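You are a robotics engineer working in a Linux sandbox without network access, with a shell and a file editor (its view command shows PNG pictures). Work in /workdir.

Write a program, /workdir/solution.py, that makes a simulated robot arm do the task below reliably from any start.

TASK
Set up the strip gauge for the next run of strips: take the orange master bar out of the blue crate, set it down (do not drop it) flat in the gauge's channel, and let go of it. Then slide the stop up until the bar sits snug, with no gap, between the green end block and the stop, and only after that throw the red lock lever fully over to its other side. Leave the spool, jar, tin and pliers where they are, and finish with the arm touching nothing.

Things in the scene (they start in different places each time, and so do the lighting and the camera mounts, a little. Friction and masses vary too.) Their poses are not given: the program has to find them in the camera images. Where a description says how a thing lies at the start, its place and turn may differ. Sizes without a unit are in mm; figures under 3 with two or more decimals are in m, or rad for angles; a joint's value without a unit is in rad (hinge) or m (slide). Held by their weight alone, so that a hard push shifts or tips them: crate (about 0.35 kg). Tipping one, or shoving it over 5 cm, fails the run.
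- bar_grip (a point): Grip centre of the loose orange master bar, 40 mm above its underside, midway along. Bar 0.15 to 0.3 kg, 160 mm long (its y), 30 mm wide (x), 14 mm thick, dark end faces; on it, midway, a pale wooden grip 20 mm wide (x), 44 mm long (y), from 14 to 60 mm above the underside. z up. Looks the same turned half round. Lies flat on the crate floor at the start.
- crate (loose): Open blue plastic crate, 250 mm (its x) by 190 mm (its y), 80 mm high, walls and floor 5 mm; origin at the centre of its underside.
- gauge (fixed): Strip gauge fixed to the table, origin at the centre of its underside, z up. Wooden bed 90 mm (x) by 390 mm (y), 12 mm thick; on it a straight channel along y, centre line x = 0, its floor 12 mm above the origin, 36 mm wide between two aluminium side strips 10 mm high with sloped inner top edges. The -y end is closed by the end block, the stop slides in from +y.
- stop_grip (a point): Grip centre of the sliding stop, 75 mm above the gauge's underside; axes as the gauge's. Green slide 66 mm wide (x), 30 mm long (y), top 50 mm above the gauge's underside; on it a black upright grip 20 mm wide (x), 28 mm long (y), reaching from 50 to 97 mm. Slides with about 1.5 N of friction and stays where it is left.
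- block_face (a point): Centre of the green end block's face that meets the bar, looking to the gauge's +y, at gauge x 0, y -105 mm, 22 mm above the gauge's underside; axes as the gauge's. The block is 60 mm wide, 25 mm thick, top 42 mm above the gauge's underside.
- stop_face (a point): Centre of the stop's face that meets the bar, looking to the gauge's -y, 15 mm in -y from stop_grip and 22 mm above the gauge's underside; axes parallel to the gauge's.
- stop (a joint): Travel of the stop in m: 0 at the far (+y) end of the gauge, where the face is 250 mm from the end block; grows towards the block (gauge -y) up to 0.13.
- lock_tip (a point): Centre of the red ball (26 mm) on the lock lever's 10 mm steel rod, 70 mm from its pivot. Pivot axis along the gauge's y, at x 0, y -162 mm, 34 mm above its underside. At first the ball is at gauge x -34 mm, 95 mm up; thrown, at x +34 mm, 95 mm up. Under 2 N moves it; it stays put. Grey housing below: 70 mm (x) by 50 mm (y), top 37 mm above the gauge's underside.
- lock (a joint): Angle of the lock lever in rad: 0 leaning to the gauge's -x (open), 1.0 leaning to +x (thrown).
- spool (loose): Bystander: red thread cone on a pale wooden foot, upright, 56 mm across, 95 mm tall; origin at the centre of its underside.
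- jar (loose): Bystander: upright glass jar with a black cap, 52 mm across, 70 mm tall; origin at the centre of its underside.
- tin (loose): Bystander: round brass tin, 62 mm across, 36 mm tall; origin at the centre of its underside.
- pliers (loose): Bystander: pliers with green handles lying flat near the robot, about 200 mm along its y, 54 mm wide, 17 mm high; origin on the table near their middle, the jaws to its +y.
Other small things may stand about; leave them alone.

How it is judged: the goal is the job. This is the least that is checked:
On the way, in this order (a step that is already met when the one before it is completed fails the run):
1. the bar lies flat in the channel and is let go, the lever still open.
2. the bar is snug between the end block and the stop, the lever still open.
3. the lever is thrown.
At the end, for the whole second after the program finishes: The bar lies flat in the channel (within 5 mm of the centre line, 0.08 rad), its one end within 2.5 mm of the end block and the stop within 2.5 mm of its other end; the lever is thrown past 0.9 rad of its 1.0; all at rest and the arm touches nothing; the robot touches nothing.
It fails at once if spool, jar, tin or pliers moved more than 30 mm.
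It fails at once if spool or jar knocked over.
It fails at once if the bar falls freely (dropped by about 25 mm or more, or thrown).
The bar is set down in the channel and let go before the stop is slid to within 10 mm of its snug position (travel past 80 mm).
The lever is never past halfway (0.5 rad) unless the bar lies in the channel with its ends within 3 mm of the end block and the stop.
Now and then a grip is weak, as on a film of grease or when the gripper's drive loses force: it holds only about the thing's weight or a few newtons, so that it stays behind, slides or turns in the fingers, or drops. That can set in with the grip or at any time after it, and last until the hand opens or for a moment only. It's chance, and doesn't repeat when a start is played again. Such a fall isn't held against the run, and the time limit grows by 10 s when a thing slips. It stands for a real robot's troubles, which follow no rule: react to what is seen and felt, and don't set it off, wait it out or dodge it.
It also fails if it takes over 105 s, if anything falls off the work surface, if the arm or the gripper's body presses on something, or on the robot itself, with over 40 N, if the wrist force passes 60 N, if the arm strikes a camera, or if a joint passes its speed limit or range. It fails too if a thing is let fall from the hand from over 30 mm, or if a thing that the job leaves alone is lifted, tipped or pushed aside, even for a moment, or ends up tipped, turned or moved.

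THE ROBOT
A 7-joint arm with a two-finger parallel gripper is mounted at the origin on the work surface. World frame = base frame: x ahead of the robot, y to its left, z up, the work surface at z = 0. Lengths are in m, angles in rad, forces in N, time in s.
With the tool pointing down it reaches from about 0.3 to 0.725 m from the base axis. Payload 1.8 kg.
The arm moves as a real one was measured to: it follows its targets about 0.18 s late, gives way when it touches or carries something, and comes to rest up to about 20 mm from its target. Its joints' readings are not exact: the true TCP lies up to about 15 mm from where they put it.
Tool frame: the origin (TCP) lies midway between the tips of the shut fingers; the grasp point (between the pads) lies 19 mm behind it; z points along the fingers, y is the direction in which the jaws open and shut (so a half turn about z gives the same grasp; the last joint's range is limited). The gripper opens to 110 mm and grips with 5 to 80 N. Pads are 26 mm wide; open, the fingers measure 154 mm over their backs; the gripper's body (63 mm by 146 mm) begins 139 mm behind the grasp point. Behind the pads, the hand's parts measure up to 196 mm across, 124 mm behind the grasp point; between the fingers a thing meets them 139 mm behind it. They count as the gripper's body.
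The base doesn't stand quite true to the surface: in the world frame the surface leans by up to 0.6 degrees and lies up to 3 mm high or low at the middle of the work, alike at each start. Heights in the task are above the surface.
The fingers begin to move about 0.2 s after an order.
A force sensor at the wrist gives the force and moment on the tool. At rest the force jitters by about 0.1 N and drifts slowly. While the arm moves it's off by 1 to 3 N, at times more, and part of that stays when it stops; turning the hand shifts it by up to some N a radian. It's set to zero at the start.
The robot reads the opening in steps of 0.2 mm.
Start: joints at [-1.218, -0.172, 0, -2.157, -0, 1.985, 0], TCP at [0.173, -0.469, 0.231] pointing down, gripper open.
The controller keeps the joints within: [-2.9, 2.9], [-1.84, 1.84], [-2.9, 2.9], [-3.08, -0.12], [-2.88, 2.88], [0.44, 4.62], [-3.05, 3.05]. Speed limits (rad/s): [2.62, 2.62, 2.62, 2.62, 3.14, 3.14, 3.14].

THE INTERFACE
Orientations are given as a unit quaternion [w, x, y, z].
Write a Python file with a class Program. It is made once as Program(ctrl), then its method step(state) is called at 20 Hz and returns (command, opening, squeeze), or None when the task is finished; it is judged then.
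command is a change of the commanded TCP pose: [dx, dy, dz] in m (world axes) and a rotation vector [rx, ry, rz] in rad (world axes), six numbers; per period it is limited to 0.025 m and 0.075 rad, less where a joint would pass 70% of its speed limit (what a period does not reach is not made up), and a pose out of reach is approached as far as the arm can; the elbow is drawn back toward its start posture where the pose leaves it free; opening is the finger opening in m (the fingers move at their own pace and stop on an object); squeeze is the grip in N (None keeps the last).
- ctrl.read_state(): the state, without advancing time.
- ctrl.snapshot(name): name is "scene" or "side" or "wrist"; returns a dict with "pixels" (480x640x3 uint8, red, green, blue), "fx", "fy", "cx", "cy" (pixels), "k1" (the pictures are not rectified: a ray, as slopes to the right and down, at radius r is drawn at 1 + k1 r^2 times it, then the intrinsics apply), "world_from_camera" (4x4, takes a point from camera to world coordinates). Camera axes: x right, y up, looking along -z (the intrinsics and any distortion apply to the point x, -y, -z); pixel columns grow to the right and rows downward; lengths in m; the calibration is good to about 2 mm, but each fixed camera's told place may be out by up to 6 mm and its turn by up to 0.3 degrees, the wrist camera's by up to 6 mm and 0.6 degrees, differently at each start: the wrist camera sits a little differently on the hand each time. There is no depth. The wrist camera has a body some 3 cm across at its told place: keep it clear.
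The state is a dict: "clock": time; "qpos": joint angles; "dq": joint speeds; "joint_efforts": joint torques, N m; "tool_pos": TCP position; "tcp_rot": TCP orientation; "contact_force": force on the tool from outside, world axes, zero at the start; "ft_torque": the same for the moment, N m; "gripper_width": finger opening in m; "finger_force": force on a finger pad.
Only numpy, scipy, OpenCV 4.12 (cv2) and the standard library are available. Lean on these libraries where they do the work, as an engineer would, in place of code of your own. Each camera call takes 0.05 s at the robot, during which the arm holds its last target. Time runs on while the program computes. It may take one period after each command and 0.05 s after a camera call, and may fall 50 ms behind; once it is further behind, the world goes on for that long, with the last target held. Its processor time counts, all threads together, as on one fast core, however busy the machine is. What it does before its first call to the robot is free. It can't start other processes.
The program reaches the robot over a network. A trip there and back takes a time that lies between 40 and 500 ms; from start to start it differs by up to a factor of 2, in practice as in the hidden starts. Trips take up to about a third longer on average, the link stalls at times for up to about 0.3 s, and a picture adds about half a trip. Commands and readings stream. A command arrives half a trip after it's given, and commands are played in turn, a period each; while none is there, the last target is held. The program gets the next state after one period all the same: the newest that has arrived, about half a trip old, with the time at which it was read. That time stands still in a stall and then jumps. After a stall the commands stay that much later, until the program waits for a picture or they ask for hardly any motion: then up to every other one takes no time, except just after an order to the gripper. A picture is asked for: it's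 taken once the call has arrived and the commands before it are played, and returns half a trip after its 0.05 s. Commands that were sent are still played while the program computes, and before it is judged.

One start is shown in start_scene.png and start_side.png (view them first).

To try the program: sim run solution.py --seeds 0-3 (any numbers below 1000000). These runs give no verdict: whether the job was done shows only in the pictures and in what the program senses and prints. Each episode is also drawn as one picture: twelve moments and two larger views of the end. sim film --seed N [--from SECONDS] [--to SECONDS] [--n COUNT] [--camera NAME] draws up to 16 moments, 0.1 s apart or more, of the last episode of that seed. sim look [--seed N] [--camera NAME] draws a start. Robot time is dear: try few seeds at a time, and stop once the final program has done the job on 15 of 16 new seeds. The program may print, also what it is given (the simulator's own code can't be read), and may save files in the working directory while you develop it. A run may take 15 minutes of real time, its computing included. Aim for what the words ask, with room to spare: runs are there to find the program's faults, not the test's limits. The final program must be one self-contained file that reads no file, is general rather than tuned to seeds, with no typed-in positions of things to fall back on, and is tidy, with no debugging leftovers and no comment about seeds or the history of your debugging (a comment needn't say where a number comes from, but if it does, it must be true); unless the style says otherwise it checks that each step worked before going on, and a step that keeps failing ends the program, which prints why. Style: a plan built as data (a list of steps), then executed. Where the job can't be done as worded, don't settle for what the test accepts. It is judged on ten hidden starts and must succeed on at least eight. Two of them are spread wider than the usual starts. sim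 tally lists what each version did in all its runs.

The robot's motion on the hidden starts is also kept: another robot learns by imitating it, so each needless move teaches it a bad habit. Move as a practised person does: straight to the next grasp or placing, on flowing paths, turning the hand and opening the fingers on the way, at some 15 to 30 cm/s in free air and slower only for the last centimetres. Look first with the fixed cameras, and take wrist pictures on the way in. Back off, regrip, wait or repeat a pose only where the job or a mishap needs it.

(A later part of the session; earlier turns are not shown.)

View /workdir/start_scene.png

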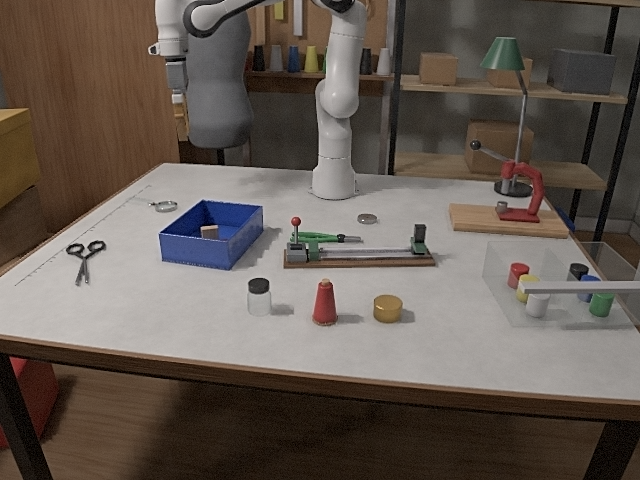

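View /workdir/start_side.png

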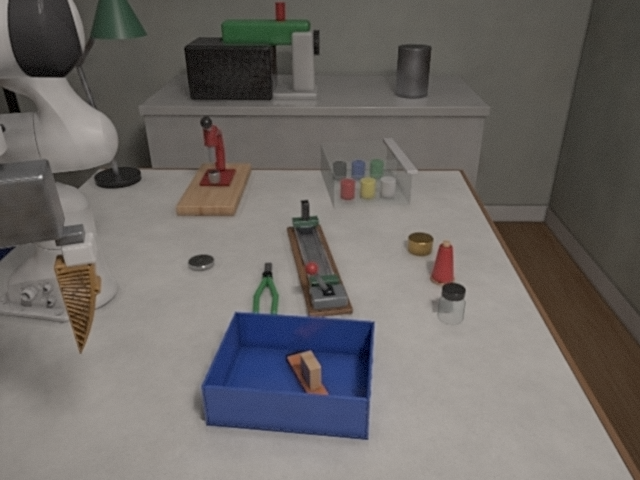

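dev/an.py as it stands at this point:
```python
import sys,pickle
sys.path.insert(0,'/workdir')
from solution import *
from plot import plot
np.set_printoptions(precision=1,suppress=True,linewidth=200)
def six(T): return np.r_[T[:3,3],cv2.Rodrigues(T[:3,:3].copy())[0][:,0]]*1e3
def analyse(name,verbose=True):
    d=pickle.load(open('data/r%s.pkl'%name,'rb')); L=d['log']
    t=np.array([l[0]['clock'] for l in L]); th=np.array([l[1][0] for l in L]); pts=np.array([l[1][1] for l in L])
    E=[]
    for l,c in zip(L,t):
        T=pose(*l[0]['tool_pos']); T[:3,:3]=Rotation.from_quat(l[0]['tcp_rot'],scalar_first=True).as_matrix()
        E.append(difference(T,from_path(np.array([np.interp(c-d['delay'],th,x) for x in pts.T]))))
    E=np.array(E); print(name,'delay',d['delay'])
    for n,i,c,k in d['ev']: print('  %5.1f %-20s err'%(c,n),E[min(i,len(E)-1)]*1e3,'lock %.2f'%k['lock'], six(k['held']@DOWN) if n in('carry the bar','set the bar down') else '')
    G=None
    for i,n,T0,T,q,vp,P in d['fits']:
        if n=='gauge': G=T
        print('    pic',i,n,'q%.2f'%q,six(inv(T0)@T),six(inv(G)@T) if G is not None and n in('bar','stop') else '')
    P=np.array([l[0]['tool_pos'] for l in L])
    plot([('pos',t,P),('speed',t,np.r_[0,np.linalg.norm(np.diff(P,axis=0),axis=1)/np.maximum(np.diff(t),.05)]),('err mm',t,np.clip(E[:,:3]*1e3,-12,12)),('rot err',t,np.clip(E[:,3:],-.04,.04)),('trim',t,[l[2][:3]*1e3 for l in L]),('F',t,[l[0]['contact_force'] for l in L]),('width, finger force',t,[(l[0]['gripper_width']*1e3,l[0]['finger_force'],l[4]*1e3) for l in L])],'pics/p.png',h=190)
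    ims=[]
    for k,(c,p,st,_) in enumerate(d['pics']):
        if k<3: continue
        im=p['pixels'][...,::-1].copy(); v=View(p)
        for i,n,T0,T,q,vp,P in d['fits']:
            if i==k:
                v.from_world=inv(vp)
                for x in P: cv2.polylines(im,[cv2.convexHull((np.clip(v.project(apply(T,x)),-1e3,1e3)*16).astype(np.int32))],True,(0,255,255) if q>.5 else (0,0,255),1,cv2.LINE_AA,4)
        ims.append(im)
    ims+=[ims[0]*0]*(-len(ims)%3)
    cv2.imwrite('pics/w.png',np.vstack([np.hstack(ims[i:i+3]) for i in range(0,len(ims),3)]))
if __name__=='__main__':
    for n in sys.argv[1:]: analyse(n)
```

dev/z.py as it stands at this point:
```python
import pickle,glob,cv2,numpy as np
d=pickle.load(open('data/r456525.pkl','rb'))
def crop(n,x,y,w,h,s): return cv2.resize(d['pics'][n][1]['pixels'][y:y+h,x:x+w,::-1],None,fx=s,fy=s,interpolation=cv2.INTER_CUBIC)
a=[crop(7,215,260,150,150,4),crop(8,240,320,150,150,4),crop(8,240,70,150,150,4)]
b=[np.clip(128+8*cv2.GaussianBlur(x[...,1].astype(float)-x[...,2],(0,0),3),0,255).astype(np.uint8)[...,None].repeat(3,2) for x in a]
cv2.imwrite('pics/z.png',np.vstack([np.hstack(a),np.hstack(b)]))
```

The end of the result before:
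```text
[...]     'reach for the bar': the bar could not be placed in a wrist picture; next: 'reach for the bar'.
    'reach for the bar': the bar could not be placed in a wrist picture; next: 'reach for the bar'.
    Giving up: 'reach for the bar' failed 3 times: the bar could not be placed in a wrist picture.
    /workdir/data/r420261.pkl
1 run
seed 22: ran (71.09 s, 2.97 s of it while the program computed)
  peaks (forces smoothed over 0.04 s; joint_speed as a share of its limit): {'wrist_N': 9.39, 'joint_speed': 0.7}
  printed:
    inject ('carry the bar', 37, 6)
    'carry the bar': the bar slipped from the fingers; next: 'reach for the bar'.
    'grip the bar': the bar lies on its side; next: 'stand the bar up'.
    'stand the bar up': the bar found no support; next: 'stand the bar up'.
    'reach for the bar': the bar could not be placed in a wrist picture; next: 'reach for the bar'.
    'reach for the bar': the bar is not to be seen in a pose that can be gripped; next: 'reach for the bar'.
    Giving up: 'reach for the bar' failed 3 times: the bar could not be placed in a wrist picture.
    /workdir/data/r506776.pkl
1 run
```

```bash
cd /workdir; cat > dev/t9.py <<'E'
from an import *
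rows=[]
for name in sys.argv[1:]:
    d=pickle.load(open('data/r%s.pkl'%name,'rb')); ims=[]
    print(name,[(e[0],round(e[2],1)) for e in d['ev']])
    for k,(c,p,st,_) in enumerate(d['pics']):
        if k<4: continue
        im=p['pixels'][...,::-1].copy(); v=View(p)
        F=[f for f in d['fits'] if f[0]==k and f[1]=='bar']
        if F:
            i,n,T0,T,q,vp,P=max(F,key=lambda f:f[4]); v.from_world=inv(vp)
            for x in P: cv2.polylines(im,[cv2.convexHull((np.clip(v.project(apply(T,x)),-1e3,1e3)*16).astype(np.int32))],True,(0,255,255),1,cv2.LINE_AA,4)
            cv2.putText(im,'%.2f t%.1f z%s'%(q,st['clock'],T[2,:3].round(2)*100),(5,25),0,.7,(0,0,255),2)
        ims.append(cv2.resize(im,(480,360)))
    ims=(ims+[ims[0]*0]*8)[:8]; rows+=[np.hstack(ims[:4]),np.hstack(ims[4:])]
cv2.imwrite('pics/z.png',np.vstack(rows))
E
python3 dev/t9.py 528784 420261 506776; python3 dev/an.py 506776 | grep -v pic;python3 dev/an.py 528784 | grep -v pic
```

View /workdir/pics/z.png

View /workdir/pics/p.png

```text
528784 [('survey the table', 0.0), ('reach for the bar', 1.4), ('grip the bar', 3.9), ('carry the bar', 5.9), ('reach for the bar', 8.6), ('grip the bar', 15.1), ('stand the bar up', 17.6), ('reach for the bar', 26.5), ('reach for the bar', 43.4), ('reach for the bar', 46.3), ('end', 49.1)]
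420261 [('survey the table', 0.0), ('reach for the bar', 1.1), ('grip the bar', 3.4), ('carry the bar', 5.4), ('reach for the bar', 7.4), ('reach for the bar', 17.6), ('reach for the bar', 33.1), ('end', 44.1)]
506776 [('survey the table', 0.0), ('reach for the bar', 1.5), ('grip the bar', 4.2), ('carry the bar', 6.3), ('reach for the bar', 9.4), ('grip the bar', 15.3), ('stand the bar up', 18.0), ('stand the bar up', 28.6), ('reach for the bar', 38.9), ('reach for the bar', 53.7), ('reach for the bar', 57.8), ('end', 69.4)]
506776 delay 0.5671428571428572
    0.0 survey the table     err [-0.7  1.5 -1.6  3.2  1.2  0.7] lock 0.00 
    1.5 reach for the bar    err [-0.7  1.5 -1.6  3.2  1.2  0.7] lock 0.00 
    4.2 grip the bar         err [ 1.3  3.5 -2.8  1.   1.4  6.4] lock 0.00 
    6.3 carry the bar        err [-0.5  0.7 -1.2  1.2  1.9 -1.6] lock 0.00 [  -0.     0.    25.     0.     0.  1570.8]
    9.4 reach for the bar    err [ -1.9   1.2   6.   -3.4  -8.5 -12. ] lock 0.00 
   15.3 grip the bar         err [ -0.6   3.4  -0.8   3.6   0.9 -10.3] lock 0.00 
   18.0 stand the bar up     err [-0.5 -2.2 -0.4 -2.4 -3.  -0.2] lock 0.00 
   28.6 stand the bar up     err [  1.9  -2.6  14.5 -14.  -44.2   3.1] lock 0.00 
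   38.9 reach for the bar    err [  2.3   0.6  13.9 -10.1 -49.5   1.7] lock 0.00 
   53.7 reach for the bar    err [ -0.3 -15.4  -6.3  -3.6  14.2   0.7] lock 0.00 
   57.8 reach for the bar    err [  7.3 -14.5   0.4 -14.2 -11.1  -9.3] lock 0.00 
   69.4 end                  err [-1.3 -4.9  2.8  0.5  8.2  1.7] lock 0.00 
528784 delay 0.5373571428571429
    0.0 survey the table     err [-0.7  1.5 -1.6  3.3  1.2  0.2] lock 0.00 
    1.4 reach for the bar    err [-0.7  1.5 -1.6  3.3  1.2  0.2] lock 0.00 
    3.9 grip the bar         err [-0.   4.2 -0.4 -3.4  0.5  7.1] lock 0.00 
    5.9 carry the bar        err [-0.4  0.4 -0.9  1.1 -0.5  0.5] lock 0.00 [   0.     0.    25.    -0.    -0.  1570.8]
    8.6 reach for the bar    err [ -3.    0.2   5.9  -4.5 -15.1  -0.8] lock 0.00 
   15.1 grip the bar         err [ -1.    0.2  -0.7   3.3   4.6 -19.3] lock 0.00 
   17.6 stand the bar up     err [-1.9  0.3  1.2  2.4 -0.7  3.8] lock 0.00 
   26.5 reach for the bar    err [ -3.1  10.6  10.8  20.4 -34.5  15.2] lock 0.00 
   43.4 reach for the bar    err [ 2.4  0.6 -0.8 -5.   8.8 17.6] lock 0.00 
   46.3 reach for the bar    err [  7.1   0.7   0.4  -7.2 -23.1  11.2] lock 0.00 
   49.1 end                  err [  2.7   3.   -0.3 -11.  -10.6   4. ] lock 0.00
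```

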